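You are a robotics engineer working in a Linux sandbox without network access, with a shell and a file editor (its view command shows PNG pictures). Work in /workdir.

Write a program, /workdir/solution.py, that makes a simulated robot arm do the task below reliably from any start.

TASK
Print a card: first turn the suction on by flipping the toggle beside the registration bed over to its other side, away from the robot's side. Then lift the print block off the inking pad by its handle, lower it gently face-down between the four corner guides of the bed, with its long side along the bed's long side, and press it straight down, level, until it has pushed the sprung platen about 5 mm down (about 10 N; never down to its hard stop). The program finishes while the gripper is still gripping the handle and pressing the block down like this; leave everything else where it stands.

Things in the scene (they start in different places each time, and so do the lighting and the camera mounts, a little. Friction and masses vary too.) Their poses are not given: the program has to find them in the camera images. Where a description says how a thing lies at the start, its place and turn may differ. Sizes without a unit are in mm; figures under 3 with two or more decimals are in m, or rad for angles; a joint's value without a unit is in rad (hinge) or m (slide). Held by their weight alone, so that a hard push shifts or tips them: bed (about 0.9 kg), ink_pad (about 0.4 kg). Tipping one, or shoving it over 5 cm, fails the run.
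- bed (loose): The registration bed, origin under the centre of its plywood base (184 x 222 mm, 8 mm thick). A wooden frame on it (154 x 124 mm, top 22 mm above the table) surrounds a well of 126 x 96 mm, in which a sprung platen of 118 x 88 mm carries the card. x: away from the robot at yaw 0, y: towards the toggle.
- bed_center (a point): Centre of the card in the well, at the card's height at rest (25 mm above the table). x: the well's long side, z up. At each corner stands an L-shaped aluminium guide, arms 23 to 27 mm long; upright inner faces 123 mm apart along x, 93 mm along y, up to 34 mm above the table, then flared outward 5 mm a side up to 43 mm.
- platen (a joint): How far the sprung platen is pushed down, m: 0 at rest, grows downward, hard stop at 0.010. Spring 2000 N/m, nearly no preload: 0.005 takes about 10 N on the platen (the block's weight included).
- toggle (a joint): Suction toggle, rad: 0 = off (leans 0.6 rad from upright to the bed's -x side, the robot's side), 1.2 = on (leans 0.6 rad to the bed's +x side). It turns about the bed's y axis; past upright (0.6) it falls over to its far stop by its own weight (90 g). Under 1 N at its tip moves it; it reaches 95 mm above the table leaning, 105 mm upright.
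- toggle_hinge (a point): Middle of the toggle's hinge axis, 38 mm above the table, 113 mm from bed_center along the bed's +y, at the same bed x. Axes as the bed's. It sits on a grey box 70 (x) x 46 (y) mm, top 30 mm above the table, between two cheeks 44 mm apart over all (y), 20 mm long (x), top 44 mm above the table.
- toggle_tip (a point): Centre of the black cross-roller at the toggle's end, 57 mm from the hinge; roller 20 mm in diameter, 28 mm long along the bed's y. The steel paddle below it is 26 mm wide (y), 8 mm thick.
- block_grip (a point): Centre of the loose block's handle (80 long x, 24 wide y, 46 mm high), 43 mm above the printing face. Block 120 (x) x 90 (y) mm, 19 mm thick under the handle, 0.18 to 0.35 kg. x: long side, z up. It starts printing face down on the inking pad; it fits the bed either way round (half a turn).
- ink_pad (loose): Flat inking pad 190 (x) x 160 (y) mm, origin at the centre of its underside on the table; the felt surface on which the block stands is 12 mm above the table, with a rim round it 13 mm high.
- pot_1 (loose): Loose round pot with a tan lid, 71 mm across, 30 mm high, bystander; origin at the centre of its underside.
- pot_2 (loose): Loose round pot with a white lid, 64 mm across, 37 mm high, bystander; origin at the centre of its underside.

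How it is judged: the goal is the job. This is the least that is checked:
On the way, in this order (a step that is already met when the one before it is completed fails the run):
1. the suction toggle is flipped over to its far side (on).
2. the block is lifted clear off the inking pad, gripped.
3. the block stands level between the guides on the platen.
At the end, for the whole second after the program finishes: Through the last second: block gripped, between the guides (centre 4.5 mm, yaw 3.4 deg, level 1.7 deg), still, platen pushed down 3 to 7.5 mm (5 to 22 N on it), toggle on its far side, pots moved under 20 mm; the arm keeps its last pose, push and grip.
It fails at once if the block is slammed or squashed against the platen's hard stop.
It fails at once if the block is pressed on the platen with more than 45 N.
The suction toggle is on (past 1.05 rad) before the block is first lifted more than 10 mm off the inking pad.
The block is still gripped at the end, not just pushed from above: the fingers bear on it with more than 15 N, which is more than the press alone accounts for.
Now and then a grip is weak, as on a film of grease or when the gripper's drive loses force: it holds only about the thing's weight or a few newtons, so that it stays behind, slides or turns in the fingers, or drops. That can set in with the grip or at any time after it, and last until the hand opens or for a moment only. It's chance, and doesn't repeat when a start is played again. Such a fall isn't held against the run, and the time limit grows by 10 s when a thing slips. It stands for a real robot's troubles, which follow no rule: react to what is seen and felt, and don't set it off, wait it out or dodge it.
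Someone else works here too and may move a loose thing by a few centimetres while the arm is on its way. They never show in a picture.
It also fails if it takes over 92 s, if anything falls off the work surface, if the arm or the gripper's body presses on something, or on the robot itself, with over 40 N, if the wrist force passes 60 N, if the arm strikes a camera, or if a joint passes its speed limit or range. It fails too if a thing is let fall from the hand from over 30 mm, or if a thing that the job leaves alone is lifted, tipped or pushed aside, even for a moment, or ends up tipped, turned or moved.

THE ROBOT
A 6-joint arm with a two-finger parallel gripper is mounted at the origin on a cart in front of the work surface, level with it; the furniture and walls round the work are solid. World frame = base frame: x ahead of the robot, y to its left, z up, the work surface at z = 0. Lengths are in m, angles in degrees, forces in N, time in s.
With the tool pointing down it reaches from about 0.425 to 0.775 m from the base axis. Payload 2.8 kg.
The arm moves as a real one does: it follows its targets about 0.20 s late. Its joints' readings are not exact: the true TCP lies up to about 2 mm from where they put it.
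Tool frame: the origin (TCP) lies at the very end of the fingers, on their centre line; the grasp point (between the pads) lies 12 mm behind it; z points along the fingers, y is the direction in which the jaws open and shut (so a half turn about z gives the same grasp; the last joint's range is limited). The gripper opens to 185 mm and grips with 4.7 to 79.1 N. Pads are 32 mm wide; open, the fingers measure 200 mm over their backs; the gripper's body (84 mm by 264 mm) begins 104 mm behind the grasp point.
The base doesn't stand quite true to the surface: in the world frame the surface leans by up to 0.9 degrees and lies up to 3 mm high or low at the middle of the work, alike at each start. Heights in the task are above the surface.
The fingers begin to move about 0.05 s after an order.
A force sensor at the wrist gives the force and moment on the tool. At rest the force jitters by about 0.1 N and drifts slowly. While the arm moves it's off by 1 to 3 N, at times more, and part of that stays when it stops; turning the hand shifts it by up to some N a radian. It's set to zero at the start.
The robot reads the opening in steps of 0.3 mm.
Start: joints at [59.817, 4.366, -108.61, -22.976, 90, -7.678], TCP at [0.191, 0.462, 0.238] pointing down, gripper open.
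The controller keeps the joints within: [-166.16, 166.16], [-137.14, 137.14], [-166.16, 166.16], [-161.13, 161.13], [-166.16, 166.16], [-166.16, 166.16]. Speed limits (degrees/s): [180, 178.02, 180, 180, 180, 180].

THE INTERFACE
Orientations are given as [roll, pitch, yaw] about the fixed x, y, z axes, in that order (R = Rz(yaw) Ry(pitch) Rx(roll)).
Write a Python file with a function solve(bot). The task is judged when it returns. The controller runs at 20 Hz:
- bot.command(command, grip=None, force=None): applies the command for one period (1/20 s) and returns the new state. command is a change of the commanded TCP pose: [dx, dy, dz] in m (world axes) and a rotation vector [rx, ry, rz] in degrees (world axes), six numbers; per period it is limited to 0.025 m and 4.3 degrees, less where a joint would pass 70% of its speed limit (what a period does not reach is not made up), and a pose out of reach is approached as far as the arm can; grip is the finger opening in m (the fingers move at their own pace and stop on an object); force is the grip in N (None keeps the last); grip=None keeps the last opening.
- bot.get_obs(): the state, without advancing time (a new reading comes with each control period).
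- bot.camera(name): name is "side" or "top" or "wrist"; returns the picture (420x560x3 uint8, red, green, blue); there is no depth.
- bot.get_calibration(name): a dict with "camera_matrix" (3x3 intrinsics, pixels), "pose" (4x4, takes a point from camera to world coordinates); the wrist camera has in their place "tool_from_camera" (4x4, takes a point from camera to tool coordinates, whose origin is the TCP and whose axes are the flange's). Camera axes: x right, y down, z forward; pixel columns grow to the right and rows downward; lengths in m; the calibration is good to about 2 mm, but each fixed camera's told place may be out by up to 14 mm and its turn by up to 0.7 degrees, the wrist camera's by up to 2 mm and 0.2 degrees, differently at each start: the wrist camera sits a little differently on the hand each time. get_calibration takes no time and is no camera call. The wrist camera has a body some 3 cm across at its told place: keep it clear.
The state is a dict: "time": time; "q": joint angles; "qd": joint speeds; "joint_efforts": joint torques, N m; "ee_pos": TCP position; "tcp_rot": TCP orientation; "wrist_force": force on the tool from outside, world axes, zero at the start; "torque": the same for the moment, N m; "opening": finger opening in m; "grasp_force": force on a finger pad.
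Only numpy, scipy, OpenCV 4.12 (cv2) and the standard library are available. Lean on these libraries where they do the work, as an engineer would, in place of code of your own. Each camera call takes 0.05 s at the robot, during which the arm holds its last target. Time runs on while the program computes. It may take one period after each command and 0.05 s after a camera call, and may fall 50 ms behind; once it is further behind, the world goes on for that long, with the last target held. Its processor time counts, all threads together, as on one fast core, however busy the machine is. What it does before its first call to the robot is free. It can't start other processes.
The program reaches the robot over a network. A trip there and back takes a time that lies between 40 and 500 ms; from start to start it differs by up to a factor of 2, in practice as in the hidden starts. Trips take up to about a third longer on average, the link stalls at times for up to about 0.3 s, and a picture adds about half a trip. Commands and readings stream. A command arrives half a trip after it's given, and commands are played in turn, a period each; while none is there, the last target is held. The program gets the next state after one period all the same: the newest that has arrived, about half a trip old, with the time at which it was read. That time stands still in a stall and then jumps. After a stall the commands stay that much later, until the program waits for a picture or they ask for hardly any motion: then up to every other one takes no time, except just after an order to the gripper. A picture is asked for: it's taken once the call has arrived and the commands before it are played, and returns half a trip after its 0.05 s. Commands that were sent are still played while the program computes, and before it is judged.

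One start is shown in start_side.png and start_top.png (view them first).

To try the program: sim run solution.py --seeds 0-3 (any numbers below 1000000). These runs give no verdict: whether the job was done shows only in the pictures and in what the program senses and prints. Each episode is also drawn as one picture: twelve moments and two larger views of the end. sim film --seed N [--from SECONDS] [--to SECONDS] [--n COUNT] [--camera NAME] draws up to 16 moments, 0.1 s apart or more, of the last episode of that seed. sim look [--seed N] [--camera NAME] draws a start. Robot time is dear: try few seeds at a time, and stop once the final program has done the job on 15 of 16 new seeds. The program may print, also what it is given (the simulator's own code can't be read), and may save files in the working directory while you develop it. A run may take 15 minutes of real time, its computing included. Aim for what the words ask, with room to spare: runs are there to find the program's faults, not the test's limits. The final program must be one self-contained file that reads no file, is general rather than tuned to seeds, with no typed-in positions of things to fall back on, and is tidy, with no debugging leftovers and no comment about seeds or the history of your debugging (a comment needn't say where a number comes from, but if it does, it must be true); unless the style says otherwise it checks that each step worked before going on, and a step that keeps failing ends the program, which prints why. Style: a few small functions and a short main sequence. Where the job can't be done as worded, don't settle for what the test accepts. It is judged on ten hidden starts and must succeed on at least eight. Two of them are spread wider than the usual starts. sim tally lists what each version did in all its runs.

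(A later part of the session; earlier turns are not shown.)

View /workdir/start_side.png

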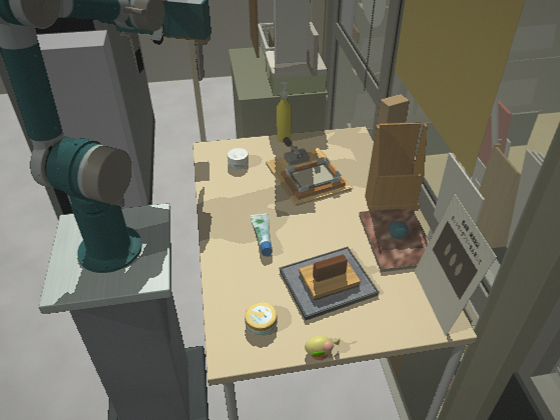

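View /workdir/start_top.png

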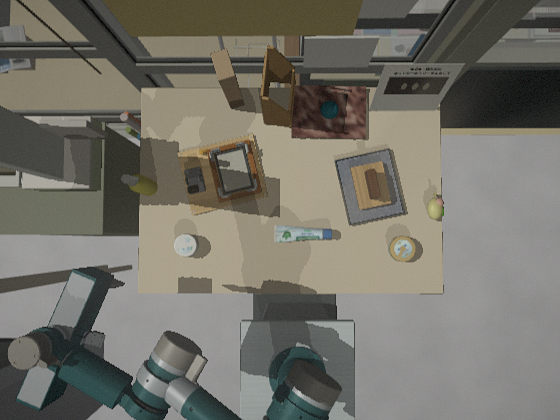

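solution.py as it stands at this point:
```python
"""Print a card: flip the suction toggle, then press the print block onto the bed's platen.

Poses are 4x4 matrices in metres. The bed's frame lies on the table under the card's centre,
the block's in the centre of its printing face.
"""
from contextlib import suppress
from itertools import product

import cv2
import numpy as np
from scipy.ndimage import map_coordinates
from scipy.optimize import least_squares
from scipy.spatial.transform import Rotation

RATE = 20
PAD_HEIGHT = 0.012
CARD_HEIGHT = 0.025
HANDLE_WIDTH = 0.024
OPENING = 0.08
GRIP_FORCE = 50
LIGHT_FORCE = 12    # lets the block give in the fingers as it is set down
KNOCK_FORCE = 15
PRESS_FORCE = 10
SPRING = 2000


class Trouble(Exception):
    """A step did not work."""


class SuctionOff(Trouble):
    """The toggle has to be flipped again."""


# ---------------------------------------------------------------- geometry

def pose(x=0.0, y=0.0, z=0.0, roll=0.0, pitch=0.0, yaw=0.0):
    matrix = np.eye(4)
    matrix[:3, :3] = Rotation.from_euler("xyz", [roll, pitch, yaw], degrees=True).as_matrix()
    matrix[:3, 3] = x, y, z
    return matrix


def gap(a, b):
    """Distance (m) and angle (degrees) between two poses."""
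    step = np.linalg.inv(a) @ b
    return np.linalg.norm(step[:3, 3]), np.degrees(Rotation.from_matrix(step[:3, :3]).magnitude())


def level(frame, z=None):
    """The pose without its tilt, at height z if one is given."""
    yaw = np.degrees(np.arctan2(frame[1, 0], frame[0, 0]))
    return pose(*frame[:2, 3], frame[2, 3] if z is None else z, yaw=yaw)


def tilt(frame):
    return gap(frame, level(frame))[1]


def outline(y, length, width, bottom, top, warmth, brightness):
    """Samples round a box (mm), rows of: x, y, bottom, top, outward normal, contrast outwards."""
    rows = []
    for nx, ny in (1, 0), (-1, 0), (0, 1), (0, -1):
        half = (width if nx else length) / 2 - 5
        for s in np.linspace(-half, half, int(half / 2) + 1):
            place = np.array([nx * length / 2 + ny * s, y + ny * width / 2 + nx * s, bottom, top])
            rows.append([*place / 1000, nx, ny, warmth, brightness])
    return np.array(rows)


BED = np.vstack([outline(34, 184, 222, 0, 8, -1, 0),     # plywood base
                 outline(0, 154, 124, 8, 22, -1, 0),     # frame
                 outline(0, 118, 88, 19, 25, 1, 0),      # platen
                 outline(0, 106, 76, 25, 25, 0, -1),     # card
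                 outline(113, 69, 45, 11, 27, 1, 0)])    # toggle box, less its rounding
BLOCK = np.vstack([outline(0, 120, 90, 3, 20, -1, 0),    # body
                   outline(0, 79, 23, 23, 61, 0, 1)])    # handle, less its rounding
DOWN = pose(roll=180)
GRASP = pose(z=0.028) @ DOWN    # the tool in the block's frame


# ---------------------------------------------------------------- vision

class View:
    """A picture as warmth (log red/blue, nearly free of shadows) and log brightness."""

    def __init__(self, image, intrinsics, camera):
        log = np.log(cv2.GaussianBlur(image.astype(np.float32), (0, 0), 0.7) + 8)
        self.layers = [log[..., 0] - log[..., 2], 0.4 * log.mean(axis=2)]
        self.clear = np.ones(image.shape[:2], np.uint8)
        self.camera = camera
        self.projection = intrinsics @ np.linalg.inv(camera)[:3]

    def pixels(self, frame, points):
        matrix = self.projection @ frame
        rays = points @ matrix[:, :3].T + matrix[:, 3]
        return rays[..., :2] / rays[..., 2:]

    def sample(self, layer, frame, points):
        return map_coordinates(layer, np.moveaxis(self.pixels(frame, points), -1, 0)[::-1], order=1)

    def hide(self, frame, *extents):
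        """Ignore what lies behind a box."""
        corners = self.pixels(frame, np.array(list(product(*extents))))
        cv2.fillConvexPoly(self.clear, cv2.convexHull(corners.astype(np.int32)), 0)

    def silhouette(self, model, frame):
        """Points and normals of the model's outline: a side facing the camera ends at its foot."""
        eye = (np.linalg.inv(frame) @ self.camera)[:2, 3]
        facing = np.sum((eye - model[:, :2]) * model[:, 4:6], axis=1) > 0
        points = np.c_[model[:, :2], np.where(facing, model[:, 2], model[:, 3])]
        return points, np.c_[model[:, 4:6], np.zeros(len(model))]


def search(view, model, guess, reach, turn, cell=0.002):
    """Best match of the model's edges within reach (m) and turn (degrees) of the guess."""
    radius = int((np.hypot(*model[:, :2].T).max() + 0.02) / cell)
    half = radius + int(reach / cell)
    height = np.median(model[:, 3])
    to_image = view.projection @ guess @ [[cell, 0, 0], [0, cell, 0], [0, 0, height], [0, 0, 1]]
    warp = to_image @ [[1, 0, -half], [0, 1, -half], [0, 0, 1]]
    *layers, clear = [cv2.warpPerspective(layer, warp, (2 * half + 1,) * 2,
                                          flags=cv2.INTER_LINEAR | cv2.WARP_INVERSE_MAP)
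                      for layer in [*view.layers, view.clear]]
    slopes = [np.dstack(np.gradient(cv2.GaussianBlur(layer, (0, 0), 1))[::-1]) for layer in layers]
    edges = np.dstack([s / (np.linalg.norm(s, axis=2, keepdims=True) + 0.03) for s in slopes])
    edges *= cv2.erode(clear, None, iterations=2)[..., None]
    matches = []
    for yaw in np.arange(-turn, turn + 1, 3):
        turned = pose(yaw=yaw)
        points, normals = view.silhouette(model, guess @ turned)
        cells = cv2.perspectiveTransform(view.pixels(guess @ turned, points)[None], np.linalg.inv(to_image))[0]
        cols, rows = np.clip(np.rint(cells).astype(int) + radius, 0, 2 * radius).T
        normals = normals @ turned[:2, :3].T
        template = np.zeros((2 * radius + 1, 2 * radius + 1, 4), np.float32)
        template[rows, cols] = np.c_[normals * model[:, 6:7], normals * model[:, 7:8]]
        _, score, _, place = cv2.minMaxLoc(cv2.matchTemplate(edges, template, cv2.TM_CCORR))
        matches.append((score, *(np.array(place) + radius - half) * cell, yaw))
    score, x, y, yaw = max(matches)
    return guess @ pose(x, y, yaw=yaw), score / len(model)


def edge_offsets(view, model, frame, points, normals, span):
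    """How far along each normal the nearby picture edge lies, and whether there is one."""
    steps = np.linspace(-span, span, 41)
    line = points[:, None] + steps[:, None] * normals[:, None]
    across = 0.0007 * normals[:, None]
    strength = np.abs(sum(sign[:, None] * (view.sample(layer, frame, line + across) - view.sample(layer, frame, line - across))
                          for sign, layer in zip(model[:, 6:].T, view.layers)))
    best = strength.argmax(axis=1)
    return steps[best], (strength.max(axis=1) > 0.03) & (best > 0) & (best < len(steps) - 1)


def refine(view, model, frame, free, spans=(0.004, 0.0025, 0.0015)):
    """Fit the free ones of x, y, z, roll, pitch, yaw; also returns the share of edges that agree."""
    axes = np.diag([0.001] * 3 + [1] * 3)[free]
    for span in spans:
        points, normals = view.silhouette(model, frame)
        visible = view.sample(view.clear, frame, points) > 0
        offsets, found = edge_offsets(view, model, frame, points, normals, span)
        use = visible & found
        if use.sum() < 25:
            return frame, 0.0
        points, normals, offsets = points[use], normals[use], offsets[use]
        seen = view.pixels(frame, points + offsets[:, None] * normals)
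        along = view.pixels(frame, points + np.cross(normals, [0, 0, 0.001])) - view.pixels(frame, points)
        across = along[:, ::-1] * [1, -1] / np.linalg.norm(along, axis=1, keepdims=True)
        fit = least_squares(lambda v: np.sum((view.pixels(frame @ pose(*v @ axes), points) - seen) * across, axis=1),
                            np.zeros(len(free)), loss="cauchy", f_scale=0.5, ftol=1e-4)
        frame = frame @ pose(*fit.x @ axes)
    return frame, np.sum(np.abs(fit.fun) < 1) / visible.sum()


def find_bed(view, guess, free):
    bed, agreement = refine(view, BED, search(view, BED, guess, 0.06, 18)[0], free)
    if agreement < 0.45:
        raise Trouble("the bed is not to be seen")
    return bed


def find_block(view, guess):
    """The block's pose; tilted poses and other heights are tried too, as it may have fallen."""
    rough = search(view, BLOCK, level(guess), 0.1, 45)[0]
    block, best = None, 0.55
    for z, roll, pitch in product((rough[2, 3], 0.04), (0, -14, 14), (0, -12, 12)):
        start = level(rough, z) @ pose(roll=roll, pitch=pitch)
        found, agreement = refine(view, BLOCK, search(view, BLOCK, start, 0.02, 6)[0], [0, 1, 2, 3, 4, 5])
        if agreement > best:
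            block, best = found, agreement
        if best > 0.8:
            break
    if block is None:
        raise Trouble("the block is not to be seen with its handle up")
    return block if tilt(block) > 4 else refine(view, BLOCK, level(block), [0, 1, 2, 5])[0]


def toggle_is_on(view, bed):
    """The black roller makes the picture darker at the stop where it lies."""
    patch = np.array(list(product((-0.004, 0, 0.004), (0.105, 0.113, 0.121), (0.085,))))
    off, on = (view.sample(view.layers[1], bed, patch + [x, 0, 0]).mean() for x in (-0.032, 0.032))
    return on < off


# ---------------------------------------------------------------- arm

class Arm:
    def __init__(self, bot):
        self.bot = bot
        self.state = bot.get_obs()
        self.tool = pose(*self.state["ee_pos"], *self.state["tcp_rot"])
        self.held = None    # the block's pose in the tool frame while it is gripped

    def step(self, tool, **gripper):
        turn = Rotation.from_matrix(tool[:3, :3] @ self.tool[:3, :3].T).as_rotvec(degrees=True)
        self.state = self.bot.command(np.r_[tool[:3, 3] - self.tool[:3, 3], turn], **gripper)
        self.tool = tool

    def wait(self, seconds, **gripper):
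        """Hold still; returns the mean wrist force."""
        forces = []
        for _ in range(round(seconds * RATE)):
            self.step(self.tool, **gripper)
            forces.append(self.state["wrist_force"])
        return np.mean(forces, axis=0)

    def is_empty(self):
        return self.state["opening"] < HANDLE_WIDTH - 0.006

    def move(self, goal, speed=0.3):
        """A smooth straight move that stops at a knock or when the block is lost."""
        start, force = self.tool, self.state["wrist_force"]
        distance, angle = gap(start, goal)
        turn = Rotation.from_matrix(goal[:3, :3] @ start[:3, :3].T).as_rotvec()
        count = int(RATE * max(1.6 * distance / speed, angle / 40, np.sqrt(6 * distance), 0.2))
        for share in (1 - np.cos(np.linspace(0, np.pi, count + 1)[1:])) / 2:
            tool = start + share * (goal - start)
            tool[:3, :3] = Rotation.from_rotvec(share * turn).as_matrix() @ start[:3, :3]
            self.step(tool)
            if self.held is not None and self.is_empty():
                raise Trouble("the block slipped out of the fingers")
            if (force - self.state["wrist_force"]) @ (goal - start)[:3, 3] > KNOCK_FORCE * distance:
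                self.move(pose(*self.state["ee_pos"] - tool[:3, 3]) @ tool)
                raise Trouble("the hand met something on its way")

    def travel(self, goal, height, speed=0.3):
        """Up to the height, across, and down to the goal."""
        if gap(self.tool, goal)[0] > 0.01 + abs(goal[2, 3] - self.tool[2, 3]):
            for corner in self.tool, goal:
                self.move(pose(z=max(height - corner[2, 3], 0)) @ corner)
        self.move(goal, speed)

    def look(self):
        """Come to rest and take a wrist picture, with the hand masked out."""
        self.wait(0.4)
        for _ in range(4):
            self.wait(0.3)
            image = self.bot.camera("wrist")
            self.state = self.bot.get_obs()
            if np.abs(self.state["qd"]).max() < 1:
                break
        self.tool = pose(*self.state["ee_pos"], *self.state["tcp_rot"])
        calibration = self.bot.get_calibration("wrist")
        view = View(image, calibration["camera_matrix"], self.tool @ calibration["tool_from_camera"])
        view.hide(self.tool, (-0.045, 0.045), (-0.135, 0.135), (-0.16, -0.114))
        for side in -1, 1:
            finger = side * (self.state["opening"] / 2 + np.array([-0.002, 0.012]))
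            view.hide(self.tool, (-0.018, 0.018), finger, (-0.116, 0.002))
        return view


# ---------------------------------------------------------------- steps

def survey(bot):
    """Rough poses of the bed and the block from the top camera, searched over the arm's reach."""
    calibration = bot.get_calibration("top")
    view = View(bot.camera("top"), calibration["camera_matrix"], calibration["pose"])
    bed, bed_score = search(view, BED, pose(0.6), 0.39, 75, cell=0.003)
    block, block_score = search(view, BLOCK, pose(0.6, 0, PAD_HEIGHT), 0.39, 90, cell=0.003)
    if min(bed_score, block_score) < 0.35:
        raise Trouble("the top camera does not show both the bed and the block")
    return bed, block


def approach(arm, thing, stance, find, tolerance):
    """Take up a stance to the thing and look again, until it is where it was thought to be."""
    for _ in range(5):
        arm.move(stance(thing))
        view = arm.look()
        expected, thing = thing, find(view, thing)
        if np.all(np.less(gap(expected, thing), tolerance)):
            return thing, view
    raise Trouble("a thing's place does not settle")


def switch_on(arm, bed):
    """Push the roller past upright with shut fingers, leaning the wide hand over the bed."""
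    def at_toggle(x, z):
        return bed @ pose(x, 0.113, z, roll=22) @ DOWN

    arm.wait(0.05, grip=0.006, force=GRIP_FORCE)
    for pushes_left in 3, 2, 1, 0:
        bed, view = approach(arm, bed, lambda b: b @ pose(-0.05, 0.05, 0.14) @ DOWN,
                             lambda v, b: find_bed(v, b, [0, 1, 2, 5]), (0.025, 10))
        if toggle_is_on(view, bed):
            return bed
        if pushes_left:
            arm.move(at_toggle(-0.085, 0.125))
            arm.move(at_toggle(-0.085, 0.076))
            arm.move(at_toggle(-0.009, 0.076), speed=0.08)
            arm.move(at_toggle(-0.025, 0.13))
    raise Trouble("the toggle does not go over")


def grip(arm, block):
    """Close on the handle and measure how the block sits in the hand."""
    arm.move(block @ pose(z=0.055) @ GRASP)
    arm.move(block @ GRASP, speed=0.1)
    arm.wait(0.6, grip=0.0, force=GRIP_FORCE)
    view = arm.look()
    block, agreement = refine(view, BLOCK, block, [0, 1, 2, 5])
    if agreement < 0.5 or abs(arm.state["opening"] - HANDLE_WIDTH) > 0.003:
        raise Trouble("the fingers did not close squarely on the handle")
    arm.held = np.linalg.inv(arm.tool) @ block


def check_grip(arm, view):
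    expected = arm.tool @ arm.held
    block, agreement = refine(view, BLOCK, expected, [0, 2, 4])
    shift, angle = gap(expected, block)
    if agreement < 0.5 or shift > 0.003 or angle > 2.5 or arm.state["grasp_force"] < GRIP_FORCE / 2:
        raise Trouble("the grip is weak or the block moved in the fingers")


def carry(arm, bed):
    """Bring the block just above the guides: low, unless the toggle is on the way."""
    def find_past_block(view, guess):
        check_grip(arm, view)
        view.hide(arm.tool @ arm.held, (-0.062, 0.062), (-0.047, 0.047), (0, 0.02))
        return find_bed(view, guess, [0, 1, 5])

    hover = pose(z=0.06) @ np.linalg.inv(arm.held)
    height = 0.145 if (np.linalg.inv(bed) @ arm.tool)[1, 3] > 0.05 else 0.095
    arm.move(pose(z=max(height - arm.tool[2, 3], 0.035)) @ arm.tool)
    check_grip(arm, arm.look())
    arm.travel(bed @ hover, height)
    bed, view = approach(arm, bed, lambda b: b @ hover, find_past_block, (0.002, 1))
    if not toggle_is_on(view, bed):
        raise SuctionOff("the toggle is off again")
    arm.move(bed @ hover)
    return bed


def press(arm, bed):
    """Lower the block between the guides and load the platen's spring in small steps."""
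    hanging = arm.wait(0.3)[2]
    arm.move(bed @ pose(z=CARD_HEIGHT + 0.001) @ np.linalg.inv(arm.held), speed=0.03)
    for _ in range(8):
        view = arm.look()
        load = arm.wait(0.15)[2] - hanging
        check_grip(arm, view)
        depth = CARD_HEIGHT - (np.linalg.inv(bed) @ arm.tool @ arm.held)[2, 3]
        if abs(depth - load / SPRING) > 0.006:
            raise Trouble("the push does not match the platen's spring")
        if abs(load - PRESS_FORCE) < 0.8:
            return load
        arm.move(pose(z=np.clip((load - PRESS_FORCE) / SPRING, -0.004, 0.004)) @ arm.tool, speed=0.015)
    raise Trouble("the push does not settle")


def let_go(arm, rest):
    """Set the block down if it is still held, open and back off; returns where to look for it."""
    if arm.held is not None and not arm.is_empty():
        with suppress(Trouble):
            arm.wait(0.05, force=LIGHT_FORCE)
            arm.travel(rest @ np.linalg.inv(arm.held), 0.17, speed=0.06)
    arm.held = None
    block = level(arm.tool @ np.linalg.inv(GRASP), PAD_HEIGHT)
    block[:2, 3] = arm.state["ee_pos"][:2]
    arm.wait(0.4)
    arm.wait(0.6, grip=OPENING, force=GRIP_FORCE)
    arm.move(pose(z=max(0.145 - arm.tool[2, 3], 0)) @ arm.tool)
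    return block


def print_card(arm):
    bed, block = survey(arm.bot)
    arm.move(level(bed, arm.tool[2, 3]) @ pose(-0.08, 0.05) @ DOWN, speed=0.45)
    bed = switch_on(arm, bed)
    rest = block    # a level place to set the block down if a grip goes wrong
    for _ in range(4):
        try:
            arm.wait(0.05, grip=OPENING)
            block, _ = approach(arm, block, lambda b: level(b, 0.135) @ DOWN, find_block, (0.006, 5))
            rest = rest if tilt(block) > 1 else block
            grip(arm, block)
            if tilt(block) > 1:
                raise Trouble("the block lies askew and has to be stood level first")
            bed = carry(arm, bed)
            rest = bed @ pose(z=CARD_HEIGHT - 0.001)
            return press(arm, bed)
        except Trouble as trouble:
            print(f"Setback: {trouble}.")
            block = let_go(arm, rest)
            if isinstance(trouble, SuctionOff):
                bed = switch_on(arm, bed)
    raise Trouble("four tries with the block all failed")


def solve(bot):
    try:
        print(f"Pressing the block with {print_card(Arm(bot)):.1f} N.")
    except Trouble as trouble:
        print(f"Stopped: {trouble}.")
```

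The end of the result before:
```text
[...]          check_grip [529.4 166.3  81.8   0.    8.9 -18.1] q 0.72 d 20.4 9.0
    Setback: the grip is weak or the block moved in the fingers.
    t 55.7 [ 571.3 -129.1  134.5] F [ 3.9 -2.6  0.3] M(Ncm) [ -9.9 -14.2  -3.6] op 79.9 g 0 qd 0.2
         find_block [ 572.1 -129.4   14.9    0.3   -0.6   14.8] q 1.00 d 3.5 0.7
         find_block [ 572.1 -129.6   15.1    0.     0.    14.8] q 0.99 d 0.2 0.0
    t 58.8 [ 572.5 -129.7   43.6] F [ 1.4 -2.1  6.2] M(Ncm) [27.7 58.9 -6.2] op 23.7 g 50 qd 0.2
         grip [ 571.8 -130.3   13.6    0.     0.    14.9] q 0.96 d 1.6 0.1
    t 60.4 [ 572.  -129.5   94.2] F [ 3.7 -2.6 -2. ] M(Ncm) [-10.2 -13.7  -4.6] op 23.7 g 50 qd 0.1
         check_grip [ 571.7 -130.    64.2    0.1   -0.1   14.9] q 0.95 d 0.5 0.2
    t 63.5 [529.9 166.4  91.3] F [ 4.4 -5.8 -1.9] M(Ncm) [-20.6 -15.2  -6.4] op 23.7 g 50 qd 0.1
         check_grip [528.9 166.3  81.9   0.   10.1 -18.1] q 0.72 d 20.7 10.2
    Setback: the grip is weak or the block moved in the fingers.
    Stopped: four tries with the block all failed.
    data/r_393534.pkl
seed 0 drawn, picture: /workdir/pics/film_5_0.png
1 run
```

```bash
cd /workdir; cat > shots.py <<'E'
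import pickle,sys,cv2,numpy as np
D=pickle.load(open(sys.argv[1],'rb'));I=[int(a) for a in sys.argv[2:]]
R=[cv2.resize(np.clip(D['shots'][i][1]*1.3,0,255).astype(np.uint8),None,fx=1.5,fy=1.5,interpolation=cv2.INTER_CUBIC) for i in I]
cv2.imwrite('m1.png',np.vstack([np.hstack(R[i:i+2]) for i in range(0,len(R),2)])[...,::-1])
E
python3 shots.py data/r_393534.pkl 1 2 8 10
```

View /workdir/m1.png

```bash
cd /workdir; sim film --seed 0 --from 7 --to 9.6 --n 12 --camera wrist; python3 -c "
import pickle,numpy as np
np.set_printoptions(precision=1,suppress=True)
for o in pickle.load(open('data/r_393534.pkl','rb'))['log']:
    if 7.3<o['time']<9.5: print(o['time'],o['ee_pos']*1000,o['wrist_force'])"
```

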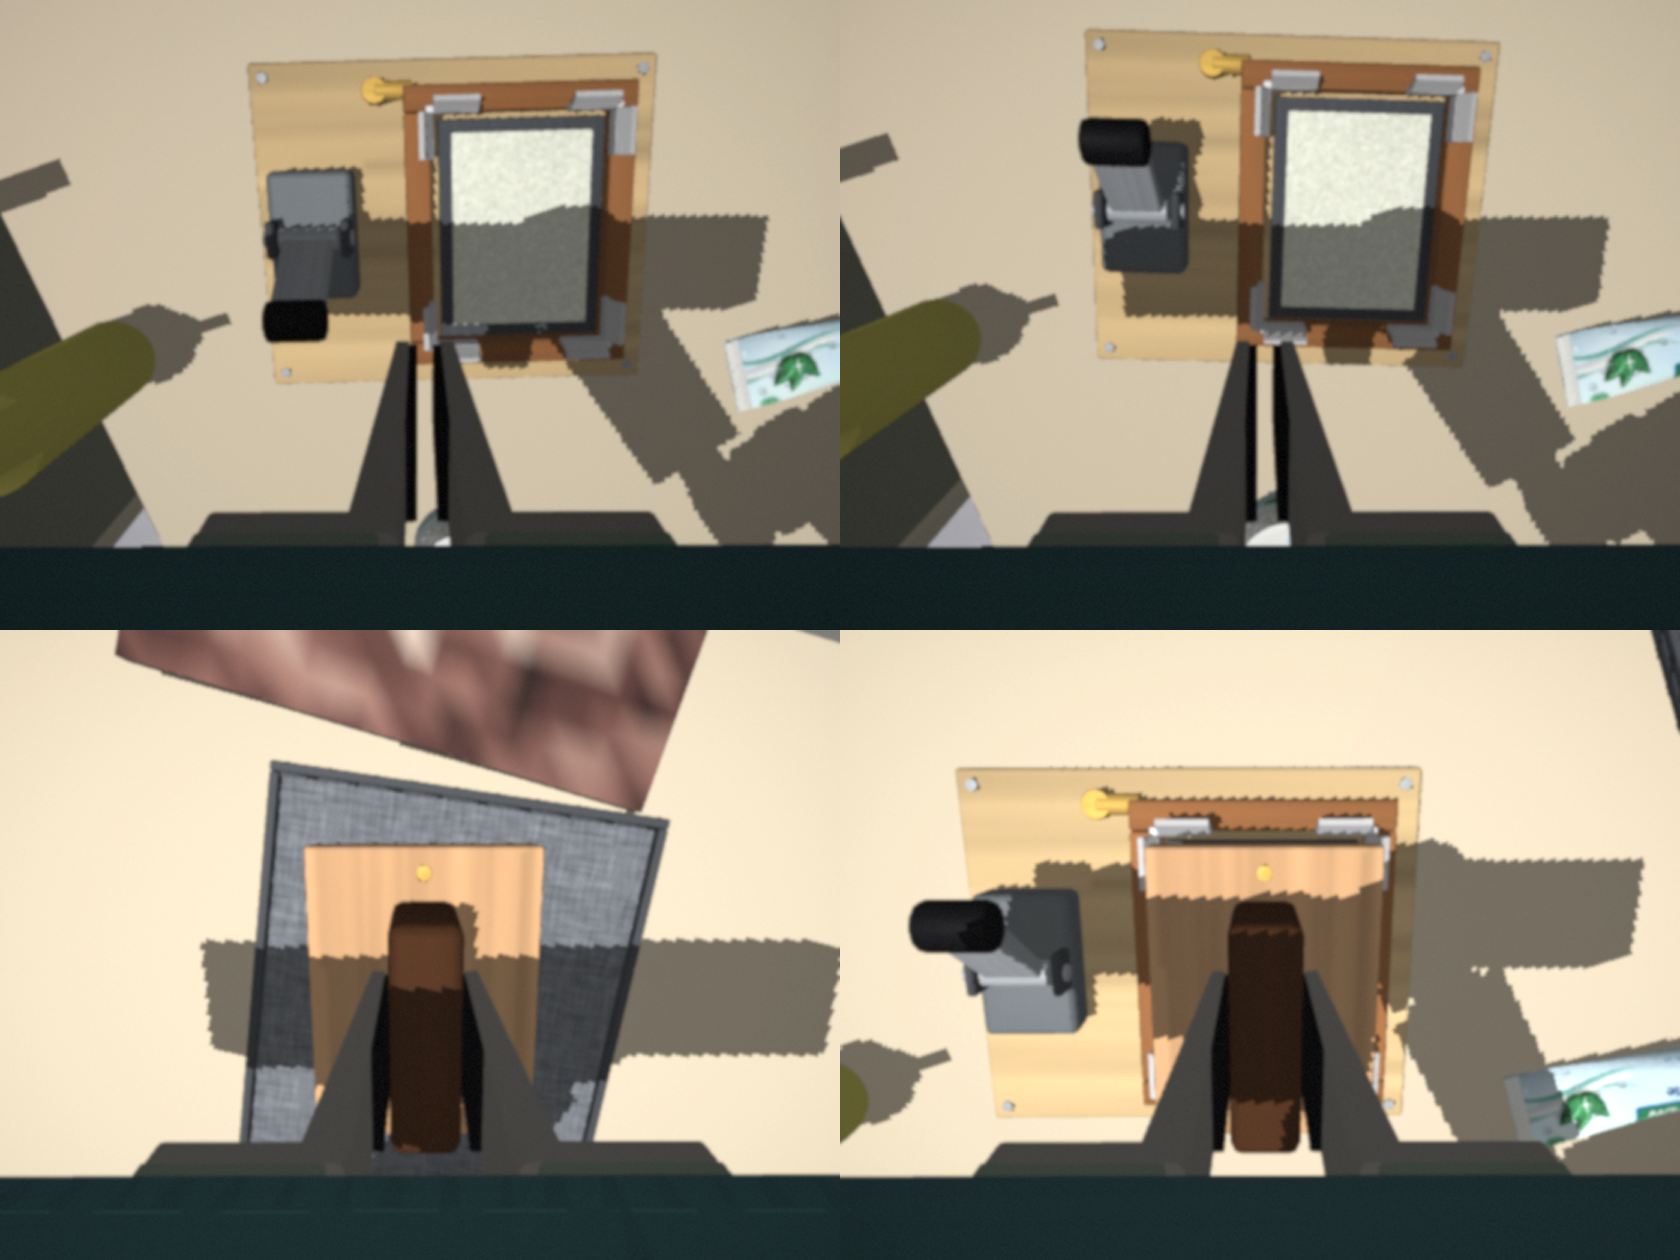

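```text
picture: /workdir/pics/part_0_0.png
7.35 [478.1 297.3  75.5] [ 4.  -5.6  0.2]
7.4 [480.3 297.1  76.3] [ 4.1 -5.4  1.4]
7.45 [482.8 296.8  76.7] [ 4.1 -5.1  0.7]
7.5083 [485.8 296.2  76.8] [ 4.1 -5.2  0.4]
7.5583 [488.5 295.5  76.7] [ 4.4 -5.3  0.4]
7.6 [491.  294.8  76.6] [ 4.2 -5.4  0.2]
7.6583 [494.5 293.8  76.4] [ 4.  -5.6  0.4]
7.6833 [496.2 293.4  76.4] [ 3.7 -5.5  0.6]
7.7333 [499.5 292.4  76.3] [ 4.1 -5.   0.6]
7.8 [504.2 291.1  76.2] [-0.3 -6.2  4.8]
7.85 [507.7 290.6  76.5] [ 1.  -4.3  4.3]
7.8917 [510.8 289.7  76.5] [ 2.2 -4.1  3.1]
7.95 [515.2 288.1  76.3] [ 3.1 -5.1  1.7]
8.0 [519.  286.7  76.1] [ 3.4 -5.6  1. ]
8.05 [522.7 285.4  76. ] [ 3.9 -5.2  0.5]
8.1 [526.3 284.3  76. ] [ 4.2 -5.3  1.1]
8.1417 [529.2 283.4  76. ] [ 3.8 -5.7  0.8]
8.1917 [532.4 282.4  75.9] [ 4.2 -5.2  0.9]
8.25 [536.  281.4  76. ] [ 4.5 -5.9  0.6]
8.3 [538.8 280.6  76. ] [ 4.7 -5.8  0.5]
8.35 [541.3 279.9  76. ] [ 4.2 -6.1  0.8]
8.4 [543.4 279.2  76. ] [ 4.5 -5.7  0.8]
8.45 [545.3 278.7  76. ] [ 4.3 -5.6  0.7]
8.5 [546.8 278.3  76. ] [ 4.7 -5.5  0.5]
8.5417 [547.8 278.   76.1] [ 4.7 -5.5  0.4]
8.5917 [548.6 277.7  76.1] [ 4.6 -5.6  0.2]
8.6333 [548.9 277.6  76. ] [ 4.7 -5.9  0.6]
8.7 [548.  277.4  75.4] [ 4.3 -5.8 -1. ]
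8.7417 [547.4 277.3  76.8] [ 4.7 -5.5 -1.2]
8.8 [547.2 277.3  81.8] [ 4.8 -5.4 -1.2]
8.8417 [547.3 277.3  87.3] [ 4.2 -5.4 -0.7]
8.9 [547.1 277.5  96.2] [ 4.8 -6.3  0.1]
8.95 [546.2 278.  103.9] [ 3.6 -6.3  0.3]
9.0 [544.8 278.6 111.1] [ 4.3 -6.1  1.3]
9.05 [543.3 279.2 117.6] [ 3.7 -6.   1.2]
9.1 [542.  279.7 123. ] [ 4.1 -5.8  1.5]
9.1417 [540.8 280.2 126.3] [ 4.8 -5.6  1.9]
9.2 [538.5 280.  128.4] [ 4.6 -5.9  1. ]
9.2583 [535.3 278.2 128.3] [ 5.1 -5.5  0.9]
9.2833 [533.4 276.9 127.9] [ 5.2 -5.6  0.6]
9.3417 [527.9 272.7 126.5] [ 4.7 -5.5 -0.5]
9.4 [522.8 267.4 126.5] [ 3.6 -5.9  0.4]
9.45 [518.6 262.3 127.6] [ 4.7 -5.6  0.6]
9.45 [518.6 262.3 127.6] [ 4.7 -5.6  0.6]
```

```bash
cd /workdir; python3 - <<'E'
s=open('solution.py').read()
def rep(a,b):
    global s
    assert s.count(a)==1,a
    s=s.replace(a,b)
rep('''def toggle_is_on(''','''def handle_ends(view, block):
    """Where the handle's two ends show against the model (m); any slide or turn shifts them."""
    points, normals = view.silhouette(HANDLE, block)
    offsets = edge_offsets(view, HANDLE, block, points, normals, 0.004)[0]
    return np.array([np.median(offsets[normals[:, 0] == end]) for end in (1, -1)])


def toggle_is_on(''')
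rep('''BLOCK = np.vstack([outline(0, 120, 90, 3, 20, -1, 0),    # body
                   outline(0, 79, 23, 23, 61, 0, 1)])    # handle, less its rounding
''','''HANDLE = outline(0, 79, 23, 23, 61, 0, 1)                # less its rounding
BLOCK = np.vstack([outline(0, 120, 90, 3, 20, -1, 0), HANDLE])
''')
rep('''    expected = arm.tool @ arm.held
    block, agreement = refine(view, BLOCK, expected, [0, 2, 4])
    shift, angle = gap(expected, block)
    if agreement < 0.5 or shift > 0.003 or angle > 2.5 or arm.state["grasp_force"] < GRIP_FORCE / 2:
        raise Trouble("the grip is weak or the block moved in the fingers")
''','''    if arm.state["grasp_force"] < GRIP_FORCE / 2:
        raise Trouble("the grip has given way")
    if np.any(np.abs(handle_ends(view, arm.tool @ arm.held) - arm.ends) > (0.0007, 0.0015)):
        raise Trouble("the block moved in the fingers")
''')
rep('''    arm.held = np.linalg.inv(arm.tool) @ block
''','''    arm.held, arm.ends = np.linalg.inv(arm.tool) @ block, handle_ends(view, block)
    check_grip(arm, view)
''')
rep('''while it is gripped
''','''while it is gripped
        self.ends = None    # where the handle's ends showed when it was gripped
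''')
rep("[-0.002, 0.012]","[-0.002, 0.022]")
rep("roll=22","roll=27")
rep('''            arm.move(at_toggle(-0.085, 0.076))
            arm.move(at_toggle(-0.009, 0.076), speed=0.08)
''','''            arm.move(at_toggle(-0.085, 0.052))
            arm.move(at_toggle(-0.042, 0.081), speed=0.06)    # rises with the roller, so as not to rub
            arm.move(at_toggle(-0.009, 0.081), speed=0.06)
''')
rep('''    def step(self''','''    def step(self''')
open('solution.py','w').write(s)
E
cat >> rec.py <<'E'
_he=handle_ends
def handle_ends(v,b):
    e=_he(v,b);print('     ends',e*1000);return e
E
cat > t5.py <<'E'
from solution import *
import pickle
D=pickle.load(open('data/r_393534.pkl','rb'));w=D['cal']['wrist']
for n,im,o in D['shots']:
    if o['grasp_force']>3:
        T=pose(*o['ee_pos'],*o['tcp_rot']);v=View(im,w['camera_matrix'],T@w['tool_from_camera'])
        print(o['time'],handle_ends(v,T@np.linalg.inv(pose(z=.03)@DOWN))*1000)
E
python3 t5.py;cat solution.py rec.py > dev.py; sim run dev.py --seeds 0-1
```

```text
18.2083 [0.  0.6]
25.8083 [-0.1  0.2]
27.4417 [-0.1  1. ]
30.6583 [0.2 1. ]
42.3417 [-0.4  0.1]
43.875 [-0.4  1.6]
47.1 [-0.1  1.4]
58.7917 [-0.6  0.1]
60.375 [-0.4  1.7]
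63.55 [-0.2  1.6]
seed 0: ran (30.64 s, 2.13 s of it while the program computed)
  peaks (forces smoothed over 0.04 s; joint_speed as a share of its limit): {'wrist_N': 8.85, 'joint_speed': 0.51}
  printed:
    t 0.2 [191.1 461.5 237.7] F [-0.  0. -0.] M(Ncm) [-0.1  0.3 -0.3] op 184.7 g 0 qd 0.1
    t 5.5 [502.2 231.4 140.9] F [ 4.5 -5.9  0.2] M(Ncm) [-21.9 -15.1  -6.6] op 5.9 g 0 qd 0.1
         find_bed [526.7 166.5   0.    0.    0.  -16.5] q 0.76 d 1.8 1.5
    t 11.3 [492.7 228.5 139.6] F [ 4.2 -5.7 -0.1] M(Ncm) [-21.4 -15.7  -7.6] op 5.9 g 0 qd 0.1
         find_bed [527.  166.7   0.3   0.    0.  -16.5] q 0.78 d 0.5 0.1
    t 14.5 [ 579.2 -128.9  135.3] F [ 3.8 -2.7  0.2] M(Ncm) [-10.4 -13.4  -3.2] op 79.9 g 0 qd 0.1
         find_block [ 572.  -129.8   15.3    0.2    0.4   14.8] q 1.00 d 3.6 0.5
         find_block [ 572.1 -129.9   15.1    0.     0.    14.8] q 1.00 d 0.2 0.0
    t 15.9 [ 572.1 -129.9  134.9] F [ 3.9 -2.9 -0.1] M(Ncm) [-11.6 -15.1  -3.8] op 79.9 g 0 qd 0.2
         find_block [ 572.2 -129.6   15.1    0.2   -0.1   14.8] q 1.00 d 0.3 0.2
         find_block [ 572.2 -129.8   15.1    0.     0.    14.8] q 1.00 d 0.1 0.0
    t 19.1 [ 572.6 -130.    43.7] F [ 1.3 -2.3  6.1] M(Ncm) [25.7 58.3 -5.8] op 23.7 g 50 qd 0.1
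         grip [ 572.1 -130.6   13.7    0.     0.    14.8] q 0.96 d 1.6 0.0
         ends [ 0.2 -0.5]
         ends [ 0.2 -0.5]
    t 20.6 [ 572.1 -129.8   94.2] F [ 3.9 -2.7 -2.1] M(Ncm) [-11.2 -14.4  -3.8] op 23.7 g 50 qd 0.2
         ends [0.3 0.8]
    t 23.8 [528.7 167.1  91.2] F [ 4.3 -5.6 -1.8] M(Ncm) [-20.2 -15.   -6.3] op 23.7 g 50 qd 0.2
         ends [0.6 0.6]
         find_bed [526.7 167.6   0.3   0.    0.  -16.5] q 0.69 d 3.2 0.0
    t 27.4 [526.8 167.6  55.8] F [ 3.6 -7.6  2.2] M(Ncm) [-58.7   8.3  -0.8] op 23.7 g 50 qd 0.1
         ends [0.5 0.6]
    t 29.0 [526.8 167.6  53.1] F [ 1.5 -8.9  7.7] M(Ncm) [-87.6  68.5   0.3] op 23.7 g 50 qd 0.2
         ends [0.6 0.8]
    Pressing the block with 9.7 N.
    data/r_393534.pkl
seed 1: ran (34.8 s, 2.15 s of it while the program computed)
  peaks (forces smoothed over 0.04 s; joint_speed as a share of its limit): {'wrist_N': 8.24, 'joint_speed': 0.44}
  printed:
    t 0.2 [191.1 461.5 237.7] F [-0.  -0.1 -0.1] M(Ncm) [-0.5  0.5 -0.8] op 184.7 g 0 qd 0.2
    t 5.8 [ 413.1 -183.3  141. ] F [-3.2 -0.6  0.1] M(Ncm) [-2.8  1.7 -0.6] op 5.9 g 0 qd 0.1
         find_bed [ 482.4 -238.7   -0.1    0.     0.    15.5] q 0.74 d 1.6 0.5
    t 11.7 [ 420.8 -203.9  139.7] F [-3.  -0.6 -0.1] M(Ncm) [-2.3  0.  -1.7] op 5.9 g 0 qd 0.3
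         find_bed [ 482.4 -238.4   -0.     0.     0.    15.4] q 0.75 d 0.3 0.1
    t 15.5 [572.9 249.  134.9] F [-4.2 -0.1 -0. ] M(Ncm) [-1.2  1.4 -3.3] op 79.9 g 0 qd 0.1
         find_block [586.2 230.6  15.2   0.6  -0.2  -5.3] q 1.00 d 3.5 0.9
         find_block [586.2 230.3  15.6   0.    0.   -5.2] q 1.00 d 0.4 0.1
    t 17.1 [586.1 230.4 135. ] F [-4.3  0.   0. ] M(Ncm) [-2.1  0.8 -2.2] op 79.9 g 0 qd 0.1
         find_block [585.5 230.   15.5  -0.1   1.4  -5.3] q 0.97 d 0.8 1.4
         find_block [585.6 230.   15.1   0.    0.   -5.3] q 0.97 d 0.4 0.0
    t 20.3 [586.2 230.   43.7] F [-6.6 -0.6  6. ] M(Ncm) [-8.3 69.1 -4.5] op 23.7 g 50 qd 0.2
         grip [585.5 231.3  13.6   0.    0.   -5.2] q 0.96 d 2.0 0.1
         ends [0.4 0.8]
         ends [0.4 0.8]
    t 22.1 [585.6 229.8 144.2] F [-4.3  0.1 -2.3] M(Ncm) [ 0.   1.2 -2.1] op 23.7 g 50 qd 0.1
         ends [0.6 0.8]
    t 26.6 [ 483.6 -239.2   90.3] F [-3.1 -0.6 -2.2] M(Ncm) [-2.5  1.4 -0. ] op 23.7 g 50 qd 0.2
         ends [0.4 0.8]
         find_bed [ 481.6 -237.3   -0.     0.     0.    15.4] q 0.67 d 2.7 0.0
    t 30.1 [ 482.7 -238.3   56.1] F [-3.  -0.6 -1.9] M(Ncm) [-2.8  0.9 -0.9] op 23.7 g 50 qd 0.1
         ends [0.4 0.8]
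    t 31.8 [ 483.  -238.5   52.4] F [-4.8  0.3  5.3] M(Ncm) [25.4 52.1 -3.1] op 23.7 g 50 qd 0.1
         ends [0.4 0.8]
    t 33.1 [ 483.  -238.4   51.3] F [-6.4  1.2  7.8] M(Ncm) [49.3 89.7 -2.1] op 23.7 g 50 qd 0.2
         ends [0.4 0.8]
    Pressing the block with 9.8 N.
    data/r_383353.pkl
seed 0 drawn, picture: /workdir/pics/film_7_0.png
seed 1 drawn, picture: /workdir/pics/film_7_1.png
2 run
```

View /workdir/pics/film_7_1.png

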